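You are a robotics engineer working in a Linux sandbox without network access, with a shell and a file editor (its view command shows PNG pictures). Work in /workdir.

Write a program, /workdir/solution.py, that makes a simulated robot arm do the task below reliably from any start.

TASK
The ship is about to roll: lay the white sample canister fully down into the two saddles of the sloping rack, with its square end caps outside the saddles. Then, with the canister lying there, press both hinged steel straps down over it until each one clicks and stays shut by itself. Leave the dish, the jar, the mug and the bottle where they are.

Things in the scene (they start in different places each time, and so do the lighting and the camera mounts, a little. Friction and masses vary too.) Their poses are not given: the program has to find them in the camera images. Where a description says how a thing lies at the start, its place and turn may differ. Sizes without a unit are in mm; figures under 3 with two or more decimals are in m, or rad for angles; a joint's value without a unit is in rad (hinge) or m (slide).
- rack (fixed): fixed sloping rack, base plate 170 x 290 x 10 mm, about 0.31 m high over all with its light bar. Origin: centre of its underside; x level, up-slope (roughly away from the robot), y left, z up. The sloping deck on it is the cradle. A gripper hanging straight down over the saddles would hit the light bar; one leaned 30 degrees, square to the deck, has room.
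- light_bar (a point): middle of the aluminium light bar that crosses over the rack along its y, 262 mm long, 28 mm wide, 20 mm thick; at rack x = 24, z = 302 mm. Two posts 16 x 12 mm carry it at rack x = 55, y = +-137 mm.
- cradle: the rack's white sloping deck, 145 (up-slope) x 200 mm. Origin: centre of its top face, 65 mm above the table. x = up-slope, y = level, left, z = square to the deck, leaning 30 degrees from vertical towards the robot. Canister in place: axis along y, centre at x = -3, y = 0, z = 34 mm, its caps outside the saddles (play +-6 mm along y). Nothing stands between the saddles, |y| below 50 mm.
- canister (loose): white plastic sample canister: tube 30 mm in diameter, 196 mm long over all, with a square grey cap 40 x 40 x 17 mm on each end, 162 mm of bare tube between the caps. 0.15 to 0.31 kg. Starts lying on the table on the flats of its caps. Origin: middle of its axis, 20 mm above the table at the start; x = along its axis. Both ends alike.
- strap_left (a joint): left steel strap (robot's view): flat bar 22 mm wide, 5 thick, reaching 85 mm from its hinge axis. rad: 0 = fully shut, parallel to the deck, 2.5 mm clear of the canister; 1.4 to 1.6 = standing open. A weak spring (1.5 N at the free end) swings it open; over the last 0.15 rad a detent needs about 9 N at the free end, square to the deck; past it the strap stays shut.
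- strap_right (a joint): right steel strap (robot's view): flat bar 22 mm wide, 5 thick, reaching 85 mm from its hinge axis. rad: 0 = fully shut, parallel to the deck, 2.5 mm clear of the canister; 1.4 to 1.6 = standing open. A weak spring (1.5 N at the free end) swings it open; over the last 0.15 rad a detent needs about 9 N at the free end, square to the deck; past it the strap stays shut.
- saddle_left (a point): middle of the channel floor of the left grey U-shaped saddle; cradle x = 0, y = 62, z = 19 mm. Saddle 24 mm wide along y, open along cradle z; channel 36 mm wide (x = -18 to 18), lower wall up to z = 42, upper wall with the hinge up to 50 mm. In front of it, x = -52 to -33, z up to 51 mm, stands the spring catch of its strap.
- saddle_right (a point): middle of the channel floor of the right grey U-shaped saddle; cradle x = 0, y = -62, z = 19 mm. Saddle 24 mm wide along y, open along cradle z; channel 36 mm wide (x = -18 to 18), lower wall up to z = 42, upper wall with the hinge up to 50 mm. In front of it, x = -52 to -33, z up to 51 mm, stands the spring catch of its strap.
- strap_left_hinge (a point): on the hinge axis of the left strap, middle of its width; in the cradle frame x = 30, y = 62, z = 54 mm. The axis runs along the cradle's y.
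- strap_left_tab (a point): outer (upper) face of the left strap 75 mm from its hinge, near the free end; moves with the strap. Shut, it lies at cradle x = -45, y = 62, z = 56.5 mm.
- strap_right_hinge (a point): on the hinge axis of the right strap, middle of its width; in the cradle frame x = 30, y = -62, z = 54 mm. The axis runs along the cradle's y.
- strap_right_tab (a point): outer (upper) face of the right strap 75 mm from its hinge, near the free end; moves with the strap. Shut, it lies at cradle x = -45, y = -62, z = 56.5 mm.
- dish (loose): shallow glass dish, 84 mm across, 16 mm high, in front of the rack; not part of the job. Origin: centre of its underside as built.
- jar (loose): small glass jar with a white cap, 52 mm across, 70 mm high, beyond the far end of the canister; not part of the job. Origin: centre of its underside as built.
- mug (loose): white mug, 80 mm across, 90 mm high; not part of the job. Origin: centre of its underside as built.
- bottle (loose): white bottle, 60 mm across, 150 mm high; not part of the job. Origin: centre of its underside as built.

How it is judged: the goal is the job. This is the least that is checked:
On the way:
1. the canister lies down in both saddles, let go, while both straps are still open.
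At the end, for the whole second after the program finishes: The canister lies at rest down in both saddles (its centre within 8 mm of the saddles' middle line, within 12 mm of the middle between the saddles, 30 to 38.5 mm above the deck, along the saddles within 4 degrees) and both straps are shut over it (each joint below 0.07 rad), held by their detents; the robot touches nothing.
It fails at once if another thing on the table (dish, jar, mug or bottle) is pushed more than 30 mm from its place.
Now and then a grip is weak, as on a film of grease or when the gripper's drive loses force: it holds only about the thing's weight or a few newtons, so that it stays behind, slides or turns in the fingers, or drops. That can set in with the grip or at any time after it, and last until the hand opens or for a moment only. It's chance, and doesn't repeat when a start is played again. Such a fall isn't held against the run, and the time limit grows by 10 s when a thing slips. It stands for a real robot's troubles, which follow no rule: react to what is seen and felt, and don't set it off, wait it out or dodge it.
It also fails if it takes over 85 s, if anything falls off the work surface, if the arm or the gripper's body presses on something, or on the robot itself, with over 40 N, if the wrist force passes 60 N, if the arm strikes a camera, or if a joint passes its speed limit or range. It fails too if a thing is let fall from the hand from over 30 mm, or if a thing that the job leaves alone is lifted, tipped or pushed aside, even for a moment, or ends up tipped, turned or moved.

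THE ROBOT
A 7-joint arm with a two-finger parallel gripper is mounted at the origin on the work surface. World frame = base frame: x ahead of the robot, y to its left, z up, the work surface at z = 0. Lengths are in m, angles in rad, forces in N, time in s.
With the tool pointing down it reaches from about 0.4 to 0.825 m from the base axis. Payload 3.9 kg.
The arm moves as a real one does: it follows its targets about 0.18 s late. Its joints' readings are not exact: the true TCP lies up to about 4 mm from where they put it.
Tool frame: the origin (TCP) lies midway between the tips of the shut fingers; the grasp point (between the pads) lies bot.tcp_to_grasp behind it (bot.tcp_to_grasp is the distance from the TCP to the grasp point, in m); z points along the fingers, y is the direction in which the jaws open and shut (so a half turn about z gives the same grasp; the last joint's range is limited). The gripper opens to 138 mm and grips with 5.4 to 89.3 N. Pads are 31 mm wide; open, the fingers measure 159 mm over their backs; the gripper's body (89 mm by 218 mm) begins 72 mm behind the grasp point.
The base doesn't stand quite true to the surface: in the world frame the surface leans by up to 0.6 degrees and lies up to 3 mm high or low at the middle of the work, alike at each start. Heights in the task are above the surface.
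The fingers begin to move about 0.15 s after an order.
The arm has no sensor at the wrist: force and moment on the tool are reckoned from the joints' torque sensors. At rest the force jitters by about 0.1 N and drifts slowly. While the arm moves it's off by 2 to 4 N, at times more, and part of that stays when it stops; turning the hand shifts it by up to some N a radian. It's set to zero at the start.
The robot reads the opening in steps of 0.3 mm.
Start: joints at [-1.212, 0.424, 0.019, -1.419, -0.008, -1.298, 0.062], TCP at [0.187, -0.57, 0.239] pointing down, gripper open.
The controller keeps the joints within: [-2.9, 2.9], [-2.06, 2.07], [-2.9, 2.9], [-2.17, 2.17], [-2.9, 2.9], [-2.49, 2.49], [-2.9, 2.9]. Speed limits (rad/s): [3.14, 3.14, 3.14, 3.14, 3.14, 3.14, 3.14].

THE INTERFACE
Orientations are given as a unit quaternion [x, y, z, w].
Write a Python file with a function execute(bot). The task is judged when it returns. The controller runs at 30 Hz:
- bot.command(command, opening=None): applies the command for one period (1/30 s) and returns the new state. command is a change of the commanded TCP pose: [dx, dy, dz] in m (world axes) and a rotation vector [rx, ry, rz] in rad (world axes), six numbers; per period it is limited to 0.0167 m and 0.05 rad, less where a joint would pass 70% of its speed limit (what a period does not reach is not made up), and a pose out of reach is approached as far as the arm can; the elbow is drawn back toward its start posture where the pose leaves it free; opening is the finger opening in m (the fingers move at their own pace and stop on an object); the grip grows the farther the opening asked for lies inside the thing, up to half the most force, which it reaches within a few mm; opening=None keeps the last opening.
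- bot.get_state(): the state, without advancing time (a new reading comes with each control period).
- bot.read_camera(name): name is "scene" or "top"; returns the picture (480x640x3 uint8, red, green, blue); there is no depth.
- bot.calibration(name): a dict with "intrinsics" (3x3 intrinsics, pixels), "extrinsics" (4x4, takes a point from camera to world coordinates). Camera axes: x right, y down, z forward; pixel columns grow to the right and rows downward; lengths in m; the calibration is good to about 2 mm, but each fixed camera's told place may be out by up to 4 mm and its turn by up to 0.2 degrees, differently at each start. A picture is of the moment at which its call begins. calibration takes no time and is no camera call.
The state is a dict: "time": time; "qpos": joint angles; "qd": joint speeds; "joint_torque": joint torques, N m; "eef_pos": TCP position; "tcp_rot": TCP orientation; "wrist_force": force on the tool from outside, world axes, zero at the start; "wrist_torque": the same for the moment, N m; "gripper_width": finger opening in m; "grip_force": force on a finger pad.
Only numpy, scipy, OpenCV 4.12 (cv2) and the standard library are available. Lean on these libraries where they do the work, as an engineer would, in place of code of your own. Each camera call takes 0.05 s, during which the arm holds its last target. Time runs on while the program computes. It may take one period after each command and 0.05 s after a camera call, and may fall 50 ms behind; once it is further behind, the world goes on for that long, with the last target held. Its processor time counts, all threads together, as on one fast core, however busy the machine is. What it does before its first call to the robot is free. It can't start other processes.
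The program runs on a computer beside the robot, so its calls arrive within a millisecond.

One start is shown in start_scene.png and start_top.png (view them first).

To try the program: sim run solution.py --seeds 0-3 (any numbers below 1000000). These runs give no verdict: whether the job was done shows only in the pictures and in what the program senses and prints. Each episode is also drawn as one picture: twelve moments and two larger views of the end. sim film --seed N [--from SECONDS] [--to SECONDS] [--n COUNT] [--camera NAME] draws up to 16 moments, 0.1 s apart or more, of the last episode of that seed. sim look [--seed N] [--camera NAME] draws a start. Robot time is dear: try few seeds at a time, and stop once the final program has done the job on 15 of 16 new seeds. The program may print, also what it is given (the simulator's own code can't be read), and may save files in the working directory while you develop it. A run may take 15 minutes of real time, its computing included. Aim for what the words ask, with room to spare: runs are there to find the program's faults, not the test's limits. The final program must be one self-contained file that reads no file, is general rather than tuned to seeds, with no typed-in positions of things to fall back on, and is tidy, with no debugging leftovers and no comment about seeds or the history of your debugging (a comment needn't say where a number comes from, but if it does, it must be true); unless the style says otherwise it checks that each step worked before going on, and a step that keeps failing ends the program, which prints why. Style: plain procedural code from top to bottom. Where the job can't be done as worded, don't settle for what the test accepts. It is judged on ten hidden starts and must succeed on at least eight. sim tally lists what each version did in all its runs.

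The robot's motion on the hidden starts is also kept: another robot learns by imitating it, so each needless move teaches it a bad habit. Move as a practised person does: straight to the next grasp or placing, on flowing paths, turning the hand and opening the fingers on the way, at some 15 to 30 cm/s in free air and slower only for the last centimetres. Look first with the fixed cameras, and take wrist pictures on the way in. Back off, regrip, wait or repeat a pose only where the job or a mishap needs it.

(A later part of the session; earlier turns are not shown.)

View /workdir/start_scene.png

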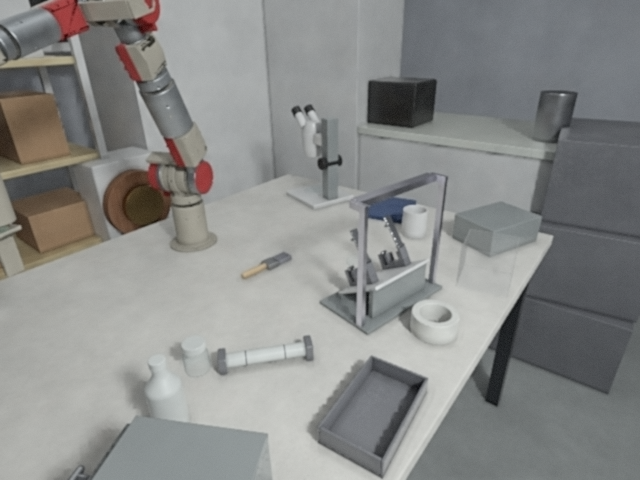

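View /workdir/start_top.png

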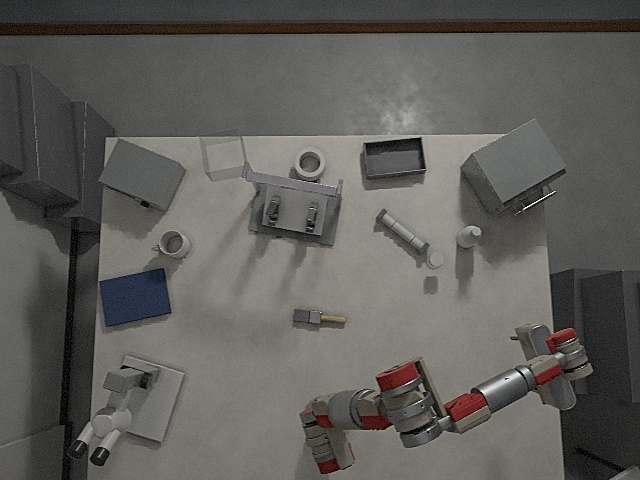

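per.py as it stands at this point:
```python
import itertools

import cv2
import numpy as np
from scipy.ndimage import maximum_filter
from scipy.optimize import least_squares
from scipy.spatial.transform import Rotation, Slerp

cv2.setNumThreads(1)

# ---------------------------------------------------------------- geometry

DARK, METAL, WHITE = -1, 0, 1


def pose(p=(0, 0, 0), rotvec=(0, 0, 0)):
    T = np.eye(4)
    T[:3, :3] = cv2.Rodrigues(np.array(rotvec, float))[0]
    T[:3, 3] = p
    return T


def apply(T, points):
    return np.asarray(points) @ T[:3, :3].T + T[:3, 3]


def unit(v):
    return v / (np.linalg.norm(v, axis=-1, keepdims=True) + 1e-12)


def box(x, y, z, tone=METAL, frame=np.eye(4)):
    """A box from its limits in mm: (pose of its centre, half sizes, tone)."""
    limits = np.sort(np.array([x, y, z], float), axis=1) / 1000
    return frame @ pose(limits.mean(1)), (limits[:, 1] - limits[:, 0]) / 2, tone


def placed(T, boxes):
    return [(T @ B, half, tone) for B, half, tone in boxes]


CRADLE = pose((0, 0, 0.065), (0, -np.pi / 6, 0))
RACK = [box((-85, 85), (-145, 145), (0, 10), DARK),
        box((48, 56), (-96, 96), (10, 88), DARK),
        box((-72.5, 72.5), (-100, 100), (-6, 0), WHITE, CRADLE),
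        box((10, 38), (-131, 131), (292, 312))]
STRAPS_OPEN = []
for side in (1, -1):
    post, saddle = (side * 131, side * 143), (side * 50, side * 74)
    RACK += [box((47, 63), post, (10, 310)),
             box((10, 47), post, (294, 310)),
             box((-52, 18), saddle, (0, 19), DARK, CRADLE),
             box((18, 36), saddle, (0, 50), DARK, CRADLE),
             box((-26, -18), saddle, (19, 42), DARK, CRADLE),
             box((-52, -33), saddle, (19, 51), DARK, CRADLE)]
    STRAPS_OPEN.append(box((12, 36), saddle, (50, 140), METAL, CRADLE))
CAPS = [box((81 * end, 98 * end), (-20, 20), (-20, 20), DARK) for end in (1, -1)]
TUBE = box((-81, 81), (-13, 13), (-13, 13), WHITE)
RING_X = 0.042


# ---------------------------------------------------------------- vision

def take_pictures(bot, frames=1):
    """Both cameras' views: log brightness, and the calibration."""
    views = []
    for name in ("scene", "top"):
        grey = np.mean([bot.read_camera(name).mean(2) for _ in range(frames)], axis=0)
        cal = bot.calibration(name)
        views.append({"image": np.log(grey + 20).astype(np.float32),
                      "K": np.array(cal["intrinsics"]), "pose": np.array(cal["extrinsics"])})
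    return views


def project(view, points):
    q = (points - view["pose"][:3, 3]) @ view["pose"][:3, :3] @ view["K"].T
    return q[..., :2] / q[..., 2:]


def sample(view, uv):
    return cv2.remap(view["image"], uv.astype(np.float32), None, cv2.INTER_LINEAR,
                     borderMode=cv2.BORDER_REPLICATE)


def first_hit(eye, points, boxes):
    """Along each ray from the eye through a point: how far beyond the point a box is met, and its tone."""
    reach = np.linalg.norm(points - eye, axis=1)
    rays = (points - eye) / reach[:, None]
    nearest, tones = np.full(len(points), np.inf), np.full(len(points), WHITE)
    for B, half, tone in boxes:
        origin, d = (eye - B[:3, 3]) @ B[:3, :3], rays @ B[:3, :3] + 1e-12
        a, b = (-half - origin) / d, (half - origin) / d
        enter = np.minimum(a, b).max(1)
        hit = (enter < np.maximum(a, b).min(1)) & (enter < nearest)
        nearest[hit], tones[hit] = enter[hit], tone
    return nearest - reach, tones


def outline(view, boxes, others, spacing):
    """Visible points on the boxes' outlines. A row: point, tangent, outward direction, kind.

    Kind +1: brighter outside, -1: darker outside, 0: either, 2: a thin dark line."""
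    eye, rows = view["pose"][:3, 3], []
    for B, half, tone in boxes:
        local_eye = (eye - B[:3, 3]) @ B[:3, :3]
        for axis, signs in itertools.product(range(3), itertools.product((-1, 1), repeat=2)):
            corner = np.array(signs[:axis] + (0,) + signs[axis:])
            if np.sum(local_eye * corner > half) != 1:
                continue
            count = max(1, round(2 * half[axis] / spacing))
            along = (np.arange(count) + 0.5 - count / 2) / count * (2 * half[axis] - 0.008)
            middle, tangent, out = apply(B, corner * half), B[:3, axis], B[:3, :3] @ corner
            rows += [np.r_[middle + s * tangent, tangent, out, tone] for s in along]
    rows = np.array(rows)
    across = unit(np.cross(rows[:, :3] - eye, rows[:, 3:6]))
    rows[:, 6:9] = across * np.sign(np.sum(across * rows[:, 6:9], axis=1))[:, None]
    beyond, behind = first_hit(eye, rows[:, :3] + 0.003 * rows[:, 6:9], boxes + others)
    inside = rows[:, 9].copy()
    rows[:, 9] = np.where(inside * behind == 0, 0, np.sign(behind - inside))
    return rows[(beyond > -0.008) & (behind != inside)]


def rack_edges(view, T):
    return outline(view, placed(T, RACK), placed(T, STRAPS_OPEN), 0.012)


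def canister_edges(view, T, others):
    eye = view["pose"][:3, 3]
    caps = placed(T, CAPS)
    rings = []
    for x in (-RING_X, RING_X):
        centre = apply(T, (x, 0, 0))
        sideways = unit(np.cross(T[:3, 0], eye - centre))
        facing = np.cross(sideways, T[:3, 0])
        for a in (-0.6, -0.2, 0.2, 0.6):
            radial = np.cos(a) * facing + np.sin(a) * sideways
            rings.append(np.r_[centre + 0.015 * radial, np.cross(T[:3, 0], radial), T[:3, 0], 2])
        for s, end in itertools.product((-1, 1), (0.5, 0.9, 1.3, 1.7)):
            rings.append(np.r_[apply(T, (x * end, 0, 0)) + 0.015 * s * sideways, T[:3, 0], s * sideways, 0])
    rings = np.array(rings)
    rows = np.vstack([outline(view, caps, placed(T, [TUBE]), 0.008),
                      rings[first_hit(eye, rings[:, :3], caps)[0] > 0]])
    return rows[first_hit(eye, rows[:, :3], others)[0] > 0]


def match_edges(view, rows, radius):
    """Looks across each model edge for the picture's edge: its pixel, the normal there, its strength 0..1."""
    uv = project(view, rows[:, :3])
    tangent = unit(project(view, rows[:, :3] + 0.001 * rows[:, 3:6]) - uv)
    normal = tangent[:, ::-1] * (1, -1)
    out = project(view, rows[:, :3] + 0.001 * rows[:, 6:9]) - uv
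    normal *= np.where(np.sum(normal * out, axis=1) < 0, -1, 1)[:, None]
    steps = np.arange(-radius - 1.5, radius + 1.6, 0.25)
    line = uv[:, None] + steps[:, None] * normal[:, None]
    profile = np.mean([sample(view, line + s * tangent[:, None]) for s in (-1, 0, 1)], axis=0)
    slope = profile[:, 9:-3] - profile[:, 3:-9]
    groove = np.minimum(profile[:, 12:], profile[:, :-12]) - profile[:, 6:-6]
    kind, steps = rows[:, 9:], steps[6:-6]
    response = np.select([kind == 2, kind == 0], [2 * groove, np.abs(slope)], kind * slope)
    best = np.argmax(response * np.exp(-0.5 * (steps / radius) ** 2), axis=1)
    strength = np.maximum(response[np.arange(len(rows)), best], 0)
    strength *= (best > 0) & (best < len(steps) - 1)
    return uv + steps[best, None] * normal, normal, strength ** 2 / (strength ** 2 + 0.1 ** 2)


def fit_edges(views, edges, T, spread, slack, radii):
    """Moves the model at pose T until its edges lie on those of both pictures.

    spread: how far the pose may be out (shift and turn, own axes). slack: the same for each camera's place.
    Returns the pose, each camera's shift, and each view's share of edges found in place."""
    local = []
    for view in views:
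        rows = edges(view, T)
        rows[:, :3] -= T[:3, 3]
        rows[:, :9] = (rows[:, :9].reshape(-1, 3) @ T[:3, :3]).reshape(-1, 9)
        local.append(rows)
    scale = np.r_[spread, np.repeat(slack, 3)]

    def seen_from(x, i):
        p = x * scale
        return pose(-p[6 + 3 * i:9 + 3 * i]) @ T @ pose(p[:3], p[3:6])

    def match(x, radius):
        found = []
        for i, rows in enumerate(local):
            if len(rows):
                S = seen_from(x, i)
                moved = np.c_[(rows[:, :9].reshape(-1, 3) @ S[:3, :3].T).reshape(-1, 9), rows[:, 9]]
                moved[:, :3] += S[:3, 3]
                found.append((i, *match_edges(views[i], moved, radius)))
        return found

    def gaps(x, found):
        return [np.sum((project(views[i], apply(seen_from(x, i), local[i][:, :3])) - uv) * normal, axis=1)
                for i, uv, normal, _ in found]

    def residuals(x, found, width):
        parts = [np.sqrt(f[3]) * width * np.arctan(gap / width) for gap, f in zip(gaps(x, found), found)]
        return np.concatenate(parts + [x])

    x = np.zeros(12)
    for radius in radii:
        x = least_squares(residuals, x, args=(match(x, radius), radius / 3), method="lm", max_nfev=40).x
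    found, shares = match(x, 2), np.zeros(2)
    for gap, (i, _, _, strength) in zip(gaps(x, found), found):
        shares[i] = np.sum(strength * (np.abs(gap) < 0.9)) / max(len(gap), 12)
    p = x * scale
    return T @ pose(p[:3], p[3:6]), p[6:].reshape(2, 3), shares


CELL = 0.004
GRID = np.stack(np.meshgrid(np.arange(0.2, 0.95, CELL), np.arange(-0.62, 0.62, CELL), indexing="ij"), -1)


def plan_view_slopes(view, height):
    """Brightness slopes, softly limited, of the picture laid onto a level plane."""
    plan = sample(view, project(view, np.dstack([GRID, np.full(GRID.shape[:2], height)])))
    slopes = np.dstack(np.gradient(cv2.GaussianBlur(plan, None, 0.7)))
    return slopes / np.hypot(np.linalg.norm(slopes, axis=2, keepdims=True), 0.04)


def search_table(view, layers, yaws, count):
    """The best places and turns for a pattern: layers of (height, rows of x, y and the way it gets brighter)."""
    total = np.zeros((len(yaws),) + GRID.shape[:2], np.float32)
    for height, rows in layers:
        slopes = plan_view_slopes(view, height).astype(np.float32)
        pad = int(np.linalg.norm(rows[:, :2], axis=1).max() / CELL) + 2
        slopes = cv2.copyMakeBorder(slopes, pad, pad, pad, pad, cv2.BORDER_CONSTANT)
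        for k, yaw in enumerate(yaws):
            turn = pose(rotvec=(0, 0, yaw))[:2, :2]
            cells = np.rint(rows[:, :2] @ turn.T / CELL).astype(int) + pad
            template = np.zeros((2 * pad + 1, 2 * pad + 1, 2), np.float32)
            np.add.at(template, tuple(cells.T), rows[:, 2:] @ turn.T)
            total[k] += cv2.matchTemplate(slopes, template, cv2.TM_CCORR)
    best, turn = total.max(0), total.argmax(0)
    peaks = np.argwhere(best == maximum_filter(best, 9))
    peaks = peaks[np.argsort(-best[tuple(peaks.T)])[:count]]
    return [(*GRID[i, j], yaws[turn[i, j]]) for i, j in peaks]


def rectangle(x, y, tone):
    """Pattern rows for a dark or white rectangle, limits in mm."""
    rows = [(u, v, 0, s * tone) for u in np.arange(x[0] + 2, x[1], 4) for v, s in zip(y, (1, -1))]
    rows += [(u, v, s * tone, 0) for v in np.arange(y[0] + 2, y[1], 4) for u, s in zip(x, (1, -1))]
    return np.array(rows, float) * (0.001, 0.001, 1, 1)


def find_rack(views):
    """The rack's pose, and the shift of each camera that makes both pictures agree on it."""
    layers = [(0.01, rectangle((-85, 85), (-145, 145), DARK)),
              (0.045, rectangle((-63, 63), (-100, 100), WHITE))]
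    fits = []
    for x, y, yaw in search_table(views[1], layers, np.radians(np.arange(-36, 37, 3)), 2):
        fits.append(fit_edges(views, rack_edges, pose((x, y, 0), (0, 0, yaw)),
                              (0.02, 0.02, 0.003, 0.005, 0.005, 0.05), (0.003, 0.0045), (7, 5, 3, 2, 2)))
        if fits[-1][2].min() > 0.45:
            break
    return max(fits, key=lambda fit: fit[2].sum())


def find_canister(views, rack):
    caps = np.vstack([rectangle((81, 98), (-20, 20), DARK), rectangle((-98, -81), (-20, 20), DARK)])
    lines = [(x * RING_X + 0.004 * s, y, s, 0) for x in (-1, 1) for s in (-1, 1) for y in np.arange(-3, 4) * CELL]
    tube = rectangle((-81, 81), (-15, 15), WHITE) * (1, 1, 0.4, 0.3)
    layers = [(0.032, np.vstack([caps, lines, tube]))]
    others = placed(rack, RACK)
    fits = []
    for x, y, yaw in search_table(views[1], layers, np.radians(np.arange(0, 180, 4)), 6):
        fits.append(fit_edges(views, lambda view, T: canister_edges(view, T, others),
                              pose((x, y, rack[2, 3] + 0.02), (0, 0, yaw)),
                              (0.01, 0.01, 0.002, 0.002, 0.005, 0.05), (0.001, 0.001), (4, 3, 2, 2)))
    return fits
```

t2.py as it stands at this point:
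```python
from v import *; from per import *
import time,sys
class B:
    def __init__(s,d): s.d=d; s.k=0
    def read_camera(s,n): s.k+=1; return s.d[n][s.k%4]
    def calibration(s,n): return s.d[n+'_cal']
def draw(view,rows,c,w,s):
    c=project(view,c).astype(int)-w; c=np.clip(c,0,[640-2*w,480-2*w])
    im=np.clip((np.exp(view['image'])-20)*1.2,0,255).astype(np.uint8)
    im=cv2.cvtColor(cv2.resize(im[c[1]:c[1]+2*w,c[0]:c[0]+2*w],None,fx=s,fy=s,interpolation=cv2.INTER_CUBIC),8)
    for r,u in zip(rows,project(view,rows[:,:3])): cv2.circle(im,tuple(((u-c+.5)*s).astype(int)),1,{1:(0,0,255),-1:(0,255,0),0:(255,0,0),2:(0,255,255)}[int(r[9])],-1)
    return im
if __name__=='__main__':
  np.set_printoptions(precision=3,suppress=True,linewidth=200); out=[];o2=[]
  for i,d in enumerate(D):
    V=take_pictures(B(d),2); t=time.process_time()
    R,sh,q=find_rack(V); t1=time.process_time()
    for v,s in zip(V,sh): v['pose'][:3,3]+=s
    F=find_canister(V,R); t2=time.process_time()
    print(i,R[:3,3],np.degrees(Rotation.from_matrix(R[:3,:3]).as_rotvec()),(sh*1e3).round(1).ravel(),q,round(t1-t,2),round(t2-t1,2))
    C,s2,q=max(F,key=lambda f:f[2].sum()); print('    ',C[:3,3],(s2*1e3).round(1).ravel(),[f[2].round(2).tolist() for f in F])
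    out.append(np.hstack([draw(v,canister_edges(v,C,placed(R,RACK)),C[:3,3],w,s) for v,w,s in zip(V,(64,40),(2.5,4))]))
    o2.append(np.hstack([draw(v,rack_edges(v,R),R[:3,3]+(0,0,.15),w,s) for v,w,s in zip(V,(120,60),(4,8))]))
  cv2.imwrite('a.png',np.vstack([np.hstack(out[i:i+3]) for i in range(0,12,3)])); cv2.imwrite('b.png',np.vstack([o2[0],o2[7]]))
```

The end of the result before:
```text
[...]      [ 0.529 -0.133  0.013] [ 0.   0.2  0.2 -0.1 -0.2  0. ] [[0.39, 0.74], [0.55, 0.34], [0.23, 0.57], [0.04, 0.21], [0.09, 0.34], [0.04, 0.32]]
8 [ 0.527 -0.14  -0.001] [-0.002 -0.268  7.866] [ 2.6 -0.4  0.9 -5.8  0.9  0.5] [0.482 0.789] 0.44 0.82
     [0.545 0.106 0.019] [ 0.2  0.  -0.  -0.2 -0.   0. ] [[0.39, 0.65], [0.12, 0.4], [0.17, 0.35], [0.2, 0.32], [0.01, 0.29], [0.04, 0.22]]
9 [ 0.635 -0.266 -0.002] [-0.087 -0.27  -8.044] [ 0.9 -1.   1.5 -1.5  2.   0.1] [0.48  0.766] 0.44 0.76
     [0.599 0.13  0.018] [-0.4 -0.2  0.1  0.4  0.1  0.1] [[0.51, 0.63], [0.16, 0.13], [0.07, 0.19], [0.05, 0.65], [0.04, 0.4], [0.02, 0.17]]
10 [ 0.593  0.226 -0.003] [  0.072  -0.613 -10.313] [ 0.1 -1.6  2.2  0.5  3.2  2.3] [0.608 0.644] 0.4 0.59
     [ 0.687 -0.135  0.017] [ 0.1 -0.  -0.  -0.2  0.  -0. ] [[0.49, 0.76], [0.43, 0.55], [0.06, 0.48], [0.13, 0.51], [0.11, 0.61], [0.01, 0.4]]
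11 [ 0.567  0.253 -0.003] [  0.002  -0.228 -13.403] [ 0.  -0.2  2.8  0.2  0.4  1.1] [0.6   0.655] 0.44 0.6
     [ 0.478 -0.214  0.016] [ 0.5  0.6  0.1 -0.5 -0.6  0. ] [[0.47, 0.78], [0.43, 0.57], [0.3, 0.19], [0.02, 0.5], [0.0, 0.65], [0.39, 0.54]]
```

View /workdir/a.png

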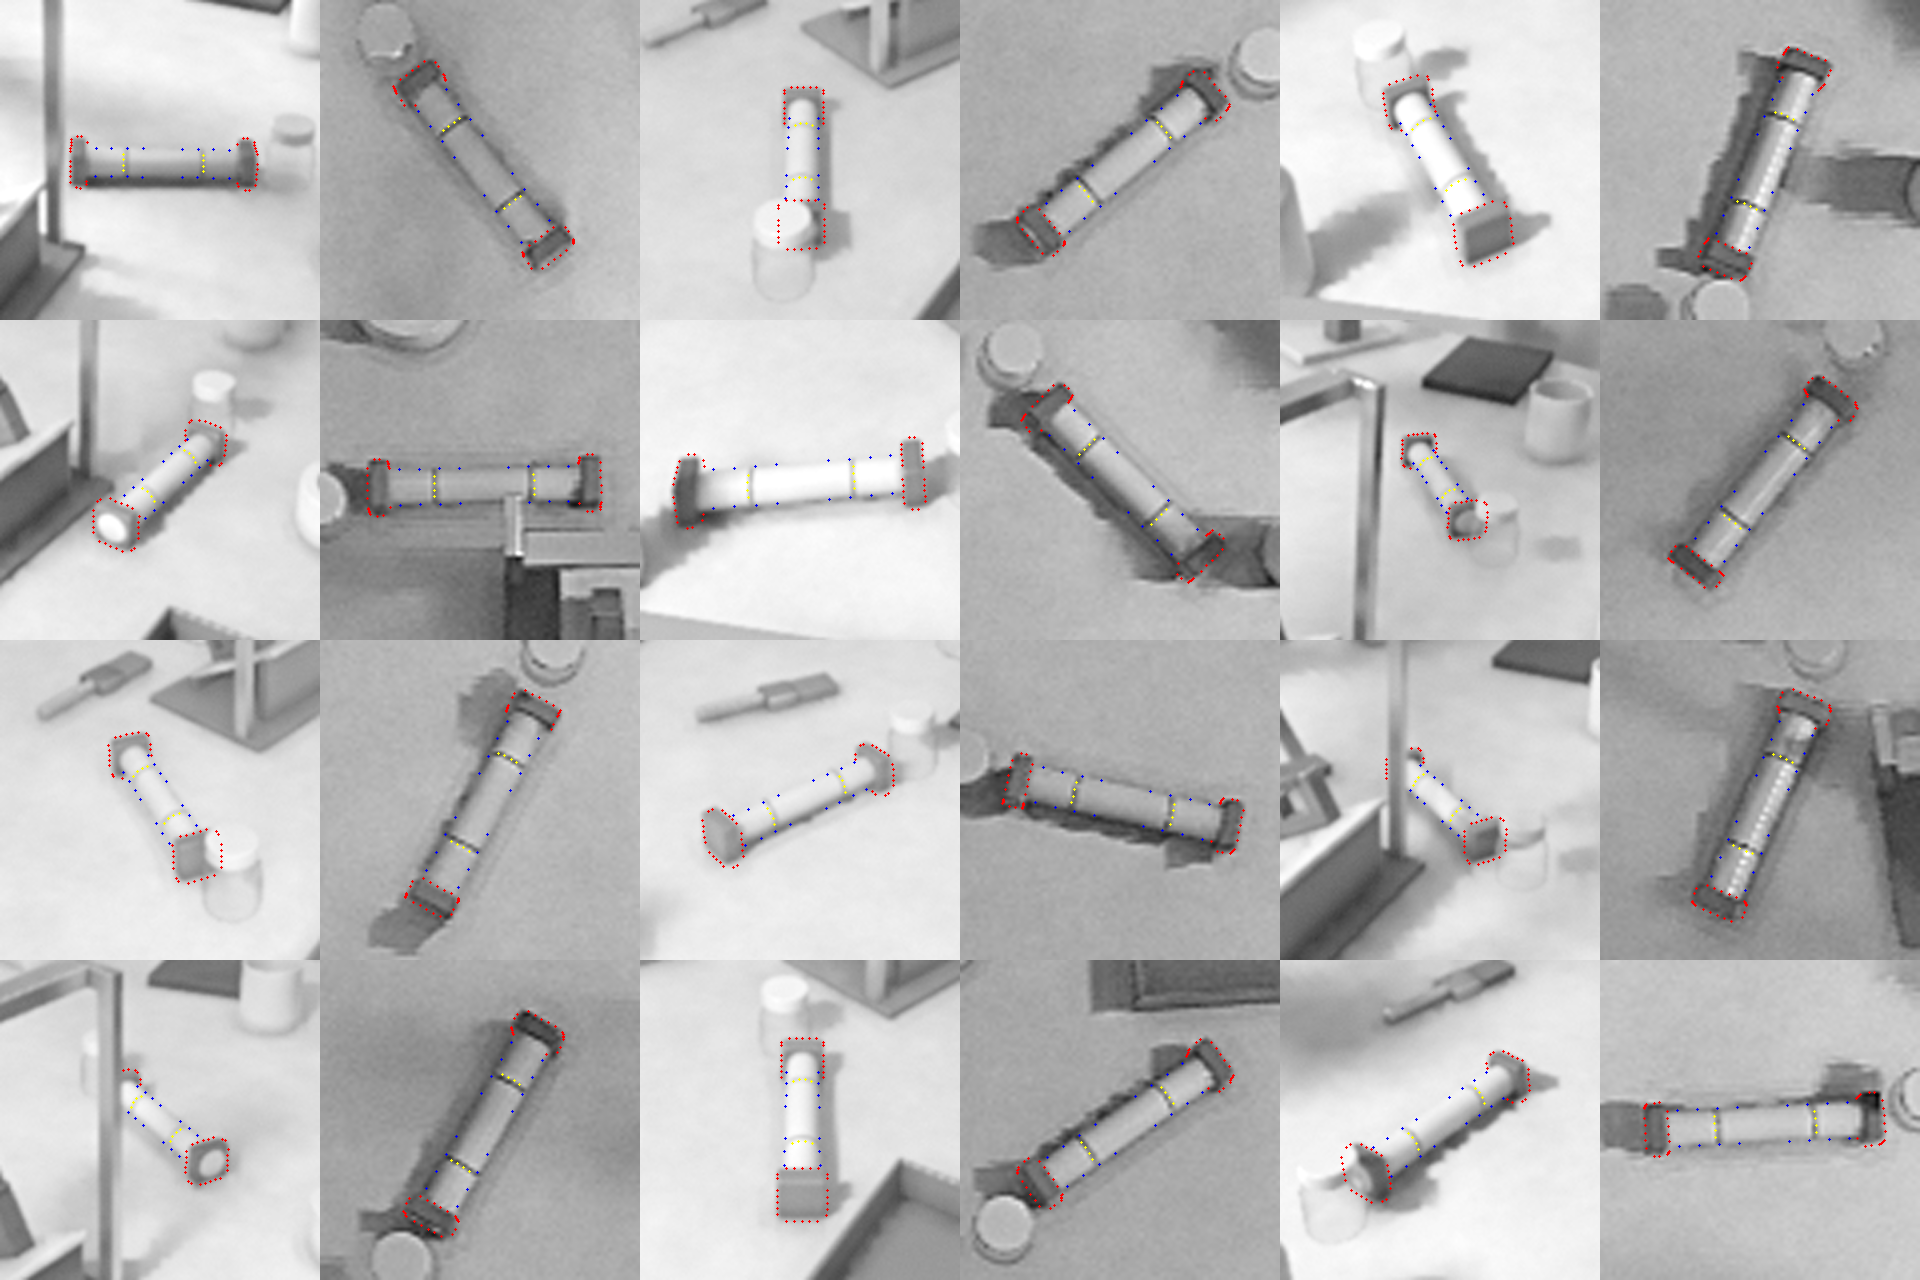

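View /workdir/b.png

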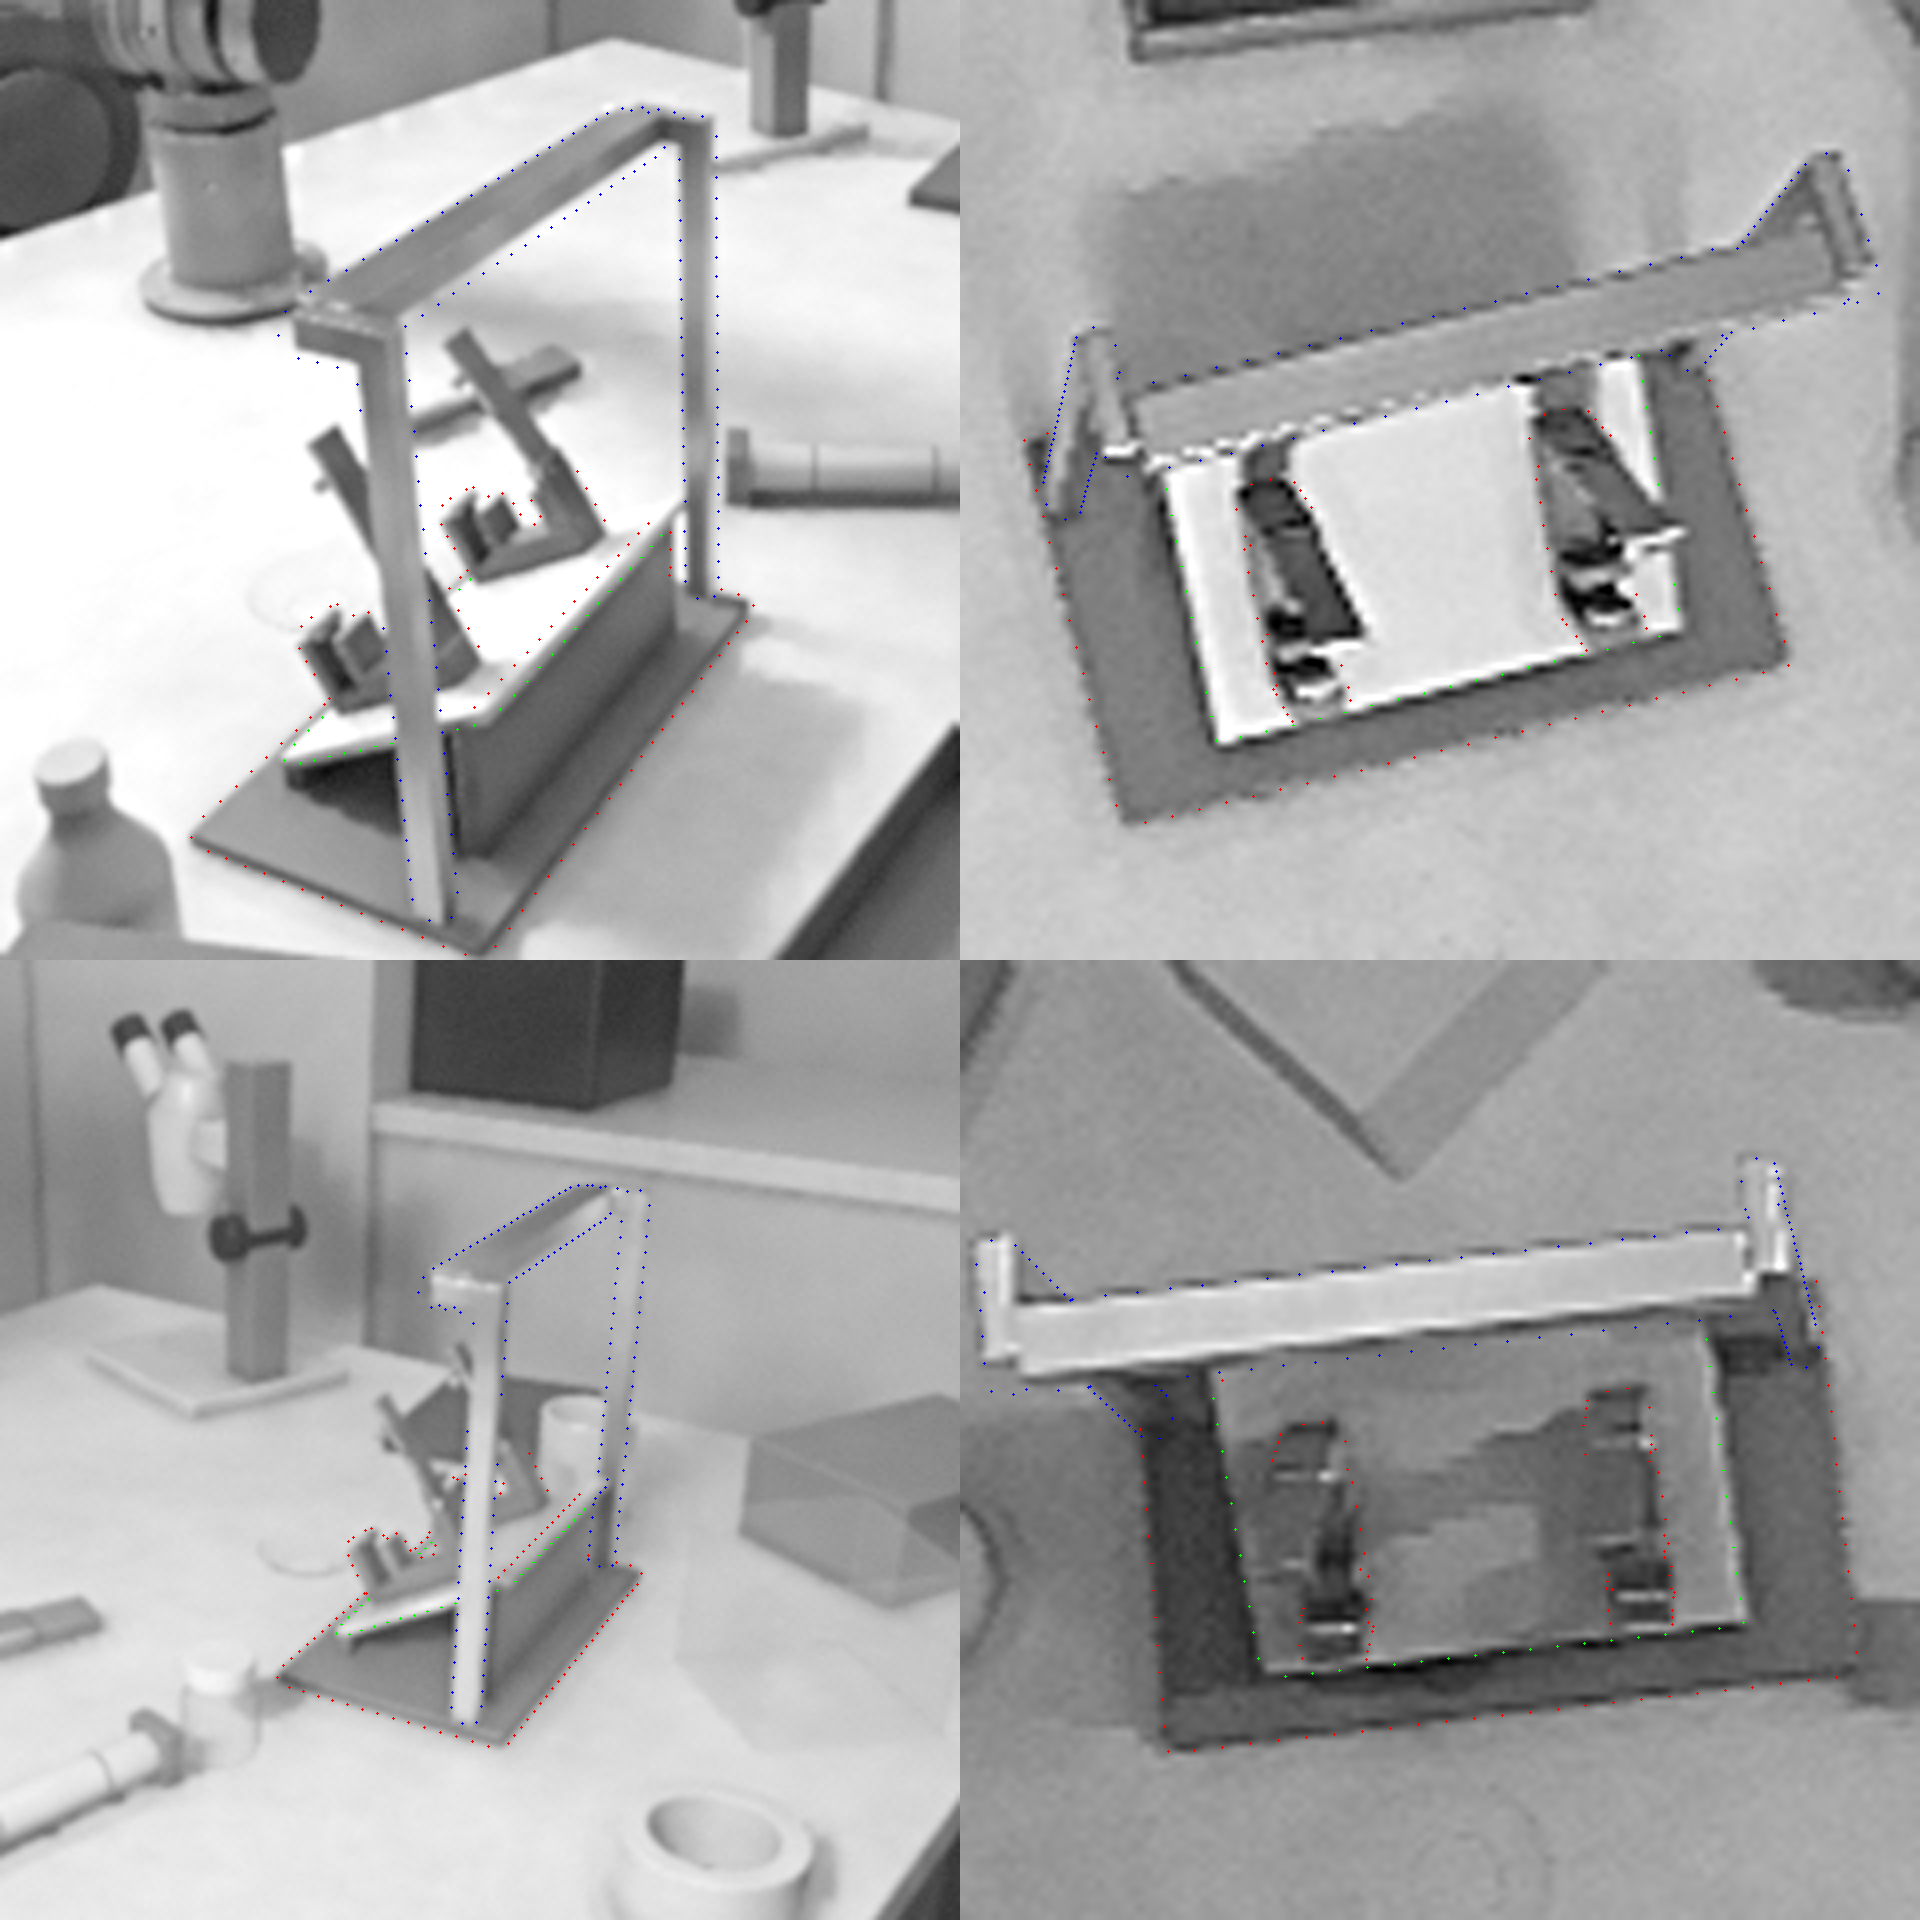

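```bash
cd /workdir; python3 - <<'E'
s=open('per.py').read()
s=s.replace('np.log(grey + 20).astype','grey.astype').replace("log brightness","brightness")
s=s.replace("    slope = profile[:, 9:-3]","    profile /= profile.mean(1, keepdims=True) + 20\n    slope = profile[:, 9:-3]")
s=s.replace("cv2.GaussianBlur(plan, None, 0.7)","cv2.GaussianBlur(np.log(plan + 20), None, 0.7)")
open('per.py','w').write(s)
s=open('t2.py').read().replace("(np.exp(view['image'])-20)","view['image']"); open('t2.py','w').write(s)
E
cat > t3.py <<'E'
from t2 import *
from collections import defaultdict
acc=defaultdict(list)
for d in D:
    V=take_pictures(B(d),4); R,sh,q=find_rack(V)
    for k,(v,s) in enumerate(zip(V,sh)): v['pose'][:3,3]+=s
    C=max(find_canister(V,R),key=lambda f:f[2].sum())[0]
    for k,v in enumerate(V):
      for nm,T,rows in (('r',R,rack_edges(v,R)),('c',C,canister_edges(v,C,[]))):
        uv,n,st=match_edges(v,rows,2.5); g=np.sum((uv-project(v,rows[:,:3]))*n,1)*np.linalg.norm(rows[:,:3]-v['pose'][:3,3],axis=1)/v['K'][0,0]*1e3
        L=apply(np.linalg.inv(T),rows[:,:3])*1e3; t=rows[:,3:6]@T[:3,:3]
        for l,tt,gg,ss,kind in zip(L,t,g,st,rows[:,9]):
            if ss>.3:
                if kind==2: acc[(nm,k,'ring',)].append(gg*np.sign(l[0]))
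                else: acc[(nm,k,str(np.round(l-tt*(l@tt)).astype(int)),str(np.round(tt,1)+0))].append(gg)
for k in sorted(acc):
    if len(acc[k])>(40 if k[0]=='r' else 25): print(k,len(acc[k]),np.round(np.percentile(acc[k],[25,50,75]),1))
E
python3 t3.py
cat > kin.py <<'E'
import numpy as np, pickle
from scipy.spatial.transform import Rotation as R
def execute(bot):
    s=bot.get_state(); p=s['eef_pos'].copy(); r=R.from_quat(s['tcp_rot']); log=[]; pics=[]
    down=lambda yaw,lean=0,ax=0:R.from_euler('z',ax,degrees=True)*R.from_euler('y',-lean,degrees=True)*R.from_euler('z',yaw,degrees=True)*R.from_euler('x',np.pi)
    for P,Q,T,o in (((.5,-.42,.42),down(-20),2.2,.113),((.72,-.35,.40),down(50,-15),2,.06),((.5,0,.42),down(90,35),2.5,0),((.45,.2,.42),down(0,20,60),2,.113)):
        n=int(T*30); d=np.array(P)-p; w=(Q*r.inv()).as_rotvec(); u=np.linspace(0,1,n+1); u=np.diff(u**3*(10-15*u+6*u*u))
        for k in list(u)+[0]*18:
            s=bot.command(np.r_[d*k,w*k],o); p=p+d*k; r=R.from_rotvec(w*k)*r; log.append((s,p,r.as_quat()))
        pics.append((s,{c:(bot.read_camera(c),bot.calibration(c)) for c in ('scene','top')}))
    pickle.dump((log,pics),open('/workdir/d/kin.pkl','wb'))
E
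sim run kin.py --seeds 1; ls pics
```

```text
('c', 0, '[ 81 -20   0]', '[0. 0. 1.]') 28 [-2.  -0.7 -0.5]
('c', 0, '[-81   0  20]', '[0. 1. 0.]') 44 [-1.2 -0.6  0. ]
('c', 0, '[-81  20   0]', '[0. 0. 1.]') 26 [-2.6 -1.  -0.6]
('c', 0, '[-98   0 -20]', '[0. 1. 0.]') 48 [-2.6 -1.6 -0.6]
('c', 0, '[-98 -20   0]', '[0. 0. 1.]') 31 [-1.5 -0.7 -0.3]
('c', 0, '[98  0 20]', '[0. 1. 0.]') 53 [-1.4 -1.1 -0.6]
('c', 0, 'ring') 67 [-2.7 -1.8 -0.7]
('c', 1, '[  0  20 -20]', '[1. 0. 0.]') 43 [-1.7  0.   0.9]
('c', 1, '[  0 -15   2]', '[1. 0. 0.]') 48 [-3.3 -1.7 -0.8]
('c', 1, '[  0 -20  20]', '[1. 0. 0.]') 44 [-0.8  0.   0.8]
('c', 1, '[ 0 15 -2]', '[1. 0. 0.]') 48 [-1.7 -1.3 -0.6]
('c', 1, '[ 98   0 -20]', '[0. 1. 0.]') 35 [-0.8  0.   3.4]
('c', 1, '[ 98 -20   0]', '[0. 0. 1.]') 34 [-0.9 -0.8  0. ]
('c', 1, '[-81 -20   0]', '[0. 0. 1.]') 50 [-1.7 -0.8  0.8]
('c', 1, '[-98   0  20]', '[0. 1. 0.]') 55 [-0.8  0.   0. ]
('c', 1, '[-98  20   0]', '[0. 0. 1.]') 50 [-2.5 -1.7 -0.8]
('c', 1, '[81  0 20]', '[0. 1. 0.]') 42 [-0.8  0.   0. ]
('c', 1, '[81 20  0]', '[0. 0. 1.]') 38 [-2.5 -1.7  0. ]
('c', 1, 'ring') 96 [-2.6 -1.7 -0.8]
('r', 0, '[   0 -145    0]', '[1. 0. 0.]') 159 [-0.7 -0.5  0. ]
('r', 0, '[  0 143 310]', '[1. 0. 0.]') 44 [-1.2  0.   1. ]
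('r', 0, '[  47 -143    0]', '[0. 0. 1.]') 184 [-0.6  0.   0. ]
('r', 0, '[  63 -131    0]', '[0. 0. 1.]') 224 [-0.6  0.   0. ]
('r', 0, '[ -25 -100   44]', '[0.9 0.  0.5]') 107 [0.7 1.4 2.1]
('r', 0, '[ 10   0 312]', '[0. 1. 0.]') 181 [-1.5 -0.7  0. ]
('r', 0, '[ 38   0 292]', '[0. 1. 0.]') 222 [-2.8 -2.  -1.3]
('r', 0, '[ 47 131   0]', '[0. 0. 1.]') 215 [-0.9 -0.7 -0.5]
('r', 0, '[ 59 -50  34]', '[-0.5  0.   0.9]') 42 [-1.4 -1.4 -1.2]
('r', 0, '[ 63 143   0]', '[0. 0. 1.]') 260 [-1.3 -0.7  0. ]
('r', 0, '[-17  50 -10]', '[-0.5  0.   0.9]') 49 [-1.6 -1.2 -0.8]
('r', 0, '[-17 -74 -10]', '[-0.5  0.   0.9]') 44 [-1.4 -0.8 -0.7]
('r', 0, '[-85   0  10]', '[0. 1. 0.]') 86 [-1.5 -0.7  0. ]
('r', 0, '[48  0 88]', '[0. 1. 0.]') 55 [-4.5 -4.2 -4. ]
('r', 0, '[59 74 34]', '[-0.5  0.   0.9]') 47 [-1.8 -1.5 -1.3]
('r', 0, '[66  0 96]', '[0. 1. 0.]') 188 [0.  0.6 1.1]
('r', 0, '[85  0  0]', '[0. 1. 0.]') 282 [-0.8 -0.7  0. ]
('r', 1, '[   0 -145    0]', '[1. 0. 0.]') 96 [-0.2  0.9  1.7]
('r', 1, '[   0 -145   10]', '[1. 0. 0.]') 56 [0.  0.  0.9]
('r', 1, '[  0 145   0]', '[1. 0. 0.]') 69 [0.  0.8 1.7]
('r', 1, '[  0 145  10]', '[1. 0. 0.]') 80 [0.  0.9 1.7]
('r', 1, '[  47 -131    0]', '[0. 0. 1.]') 48 [-1.9 -0.8  0.8]
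('r', 1, '[  47 -143    0]', '[0. 0. 1.]') 47 [-0.8  0.   0. ]
('r', 1, '[  63 -131    0]', '[0. 0. 1.]') 53 [-0.8  0.   0. ]
('r', 1, '[  63 -143    0]', '[0. 0. 1.]') 145 [-4.8 -2.2  0. ]
('r', 1, '[ -25 -100   44]', '[0.9 0.  0.5]') 71 [0.8 0.8 1.6]
('r', 1, '[ -28 -100   49]', '[0.9 0.  0.5]') 52 [0.  0.8 0.8]
('r', 1, '[ 10   0 292]', '[0. 1. 0.]') 236 [-5.1 -3.7 -0.7]
('r', 1, '[ 38   0 312]', '[0. 1. 0.]') 244 [-2.1 -0.7 -0.7]
('r', 1, '[ 47 131   0]', '[0. 0. 1.]') 47 [-0.8  0.   0.8]
('r', 1, '[ 47 143   0]', '[0. 0. 1.]') 44 [-1.7 -0.8 -0.8]
('r', 1, '[ 63 131   0]', '[0. 0. 1.]') 86 [-3.  -0.8  0. ]
('r', 1, '[ 63 143   0]', '[0. 0. 1.]') 120 [-2.6 -0.8  0. ]
('r', 1, '[-25 100  44]', '[0.9 0.  0.5]') 54 [-0.8 -0.8  0. ]
('r', 1, '[-28  50  49]', '[0.9 0.  0.5]') 49 [-3.3 -1.6  0. ]
('r', 1, '[-28 -74  49]', '[0.9 0.  0.5]') 49 [-2.4 -1.7 -0.8]
('r', 1, '[-28 100  49]', '[0.9 0.  0.5]') 65 [-0.8 -0.8 -0.8]
('r', 1, '[-63   0  29]', '[0. 1. 0.]') 188 [-1.7 -0.8 -0.8]
('r', 1, '[-85   0   0]', '[0. 1. 0.]') 288 [0.  0.  0.9]
('r', 1, '[31  0 83]', '[0. 1. 0.]') 44 [0.  0.8 1.6]
('r', 1, '[85  0 10]', '[0. 1. 0.]') 47 [0.  0.9 1.7]
seed 1: stopped at 6.36 s: the arm or the gripper's body pressed on something with over 40 N (6.36 s)
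  peaks (forces smoothed over 0.04 s; joint_speed as a share of its limit): {'wrist_N': 48.34, 'joint_speed': 0.74}
seed 1 drawn, picture: /workdir/pics/film_13_1.png
1 run
film_13_1.png
look_1.png
```

View /workdir/pics/film_13_1.png

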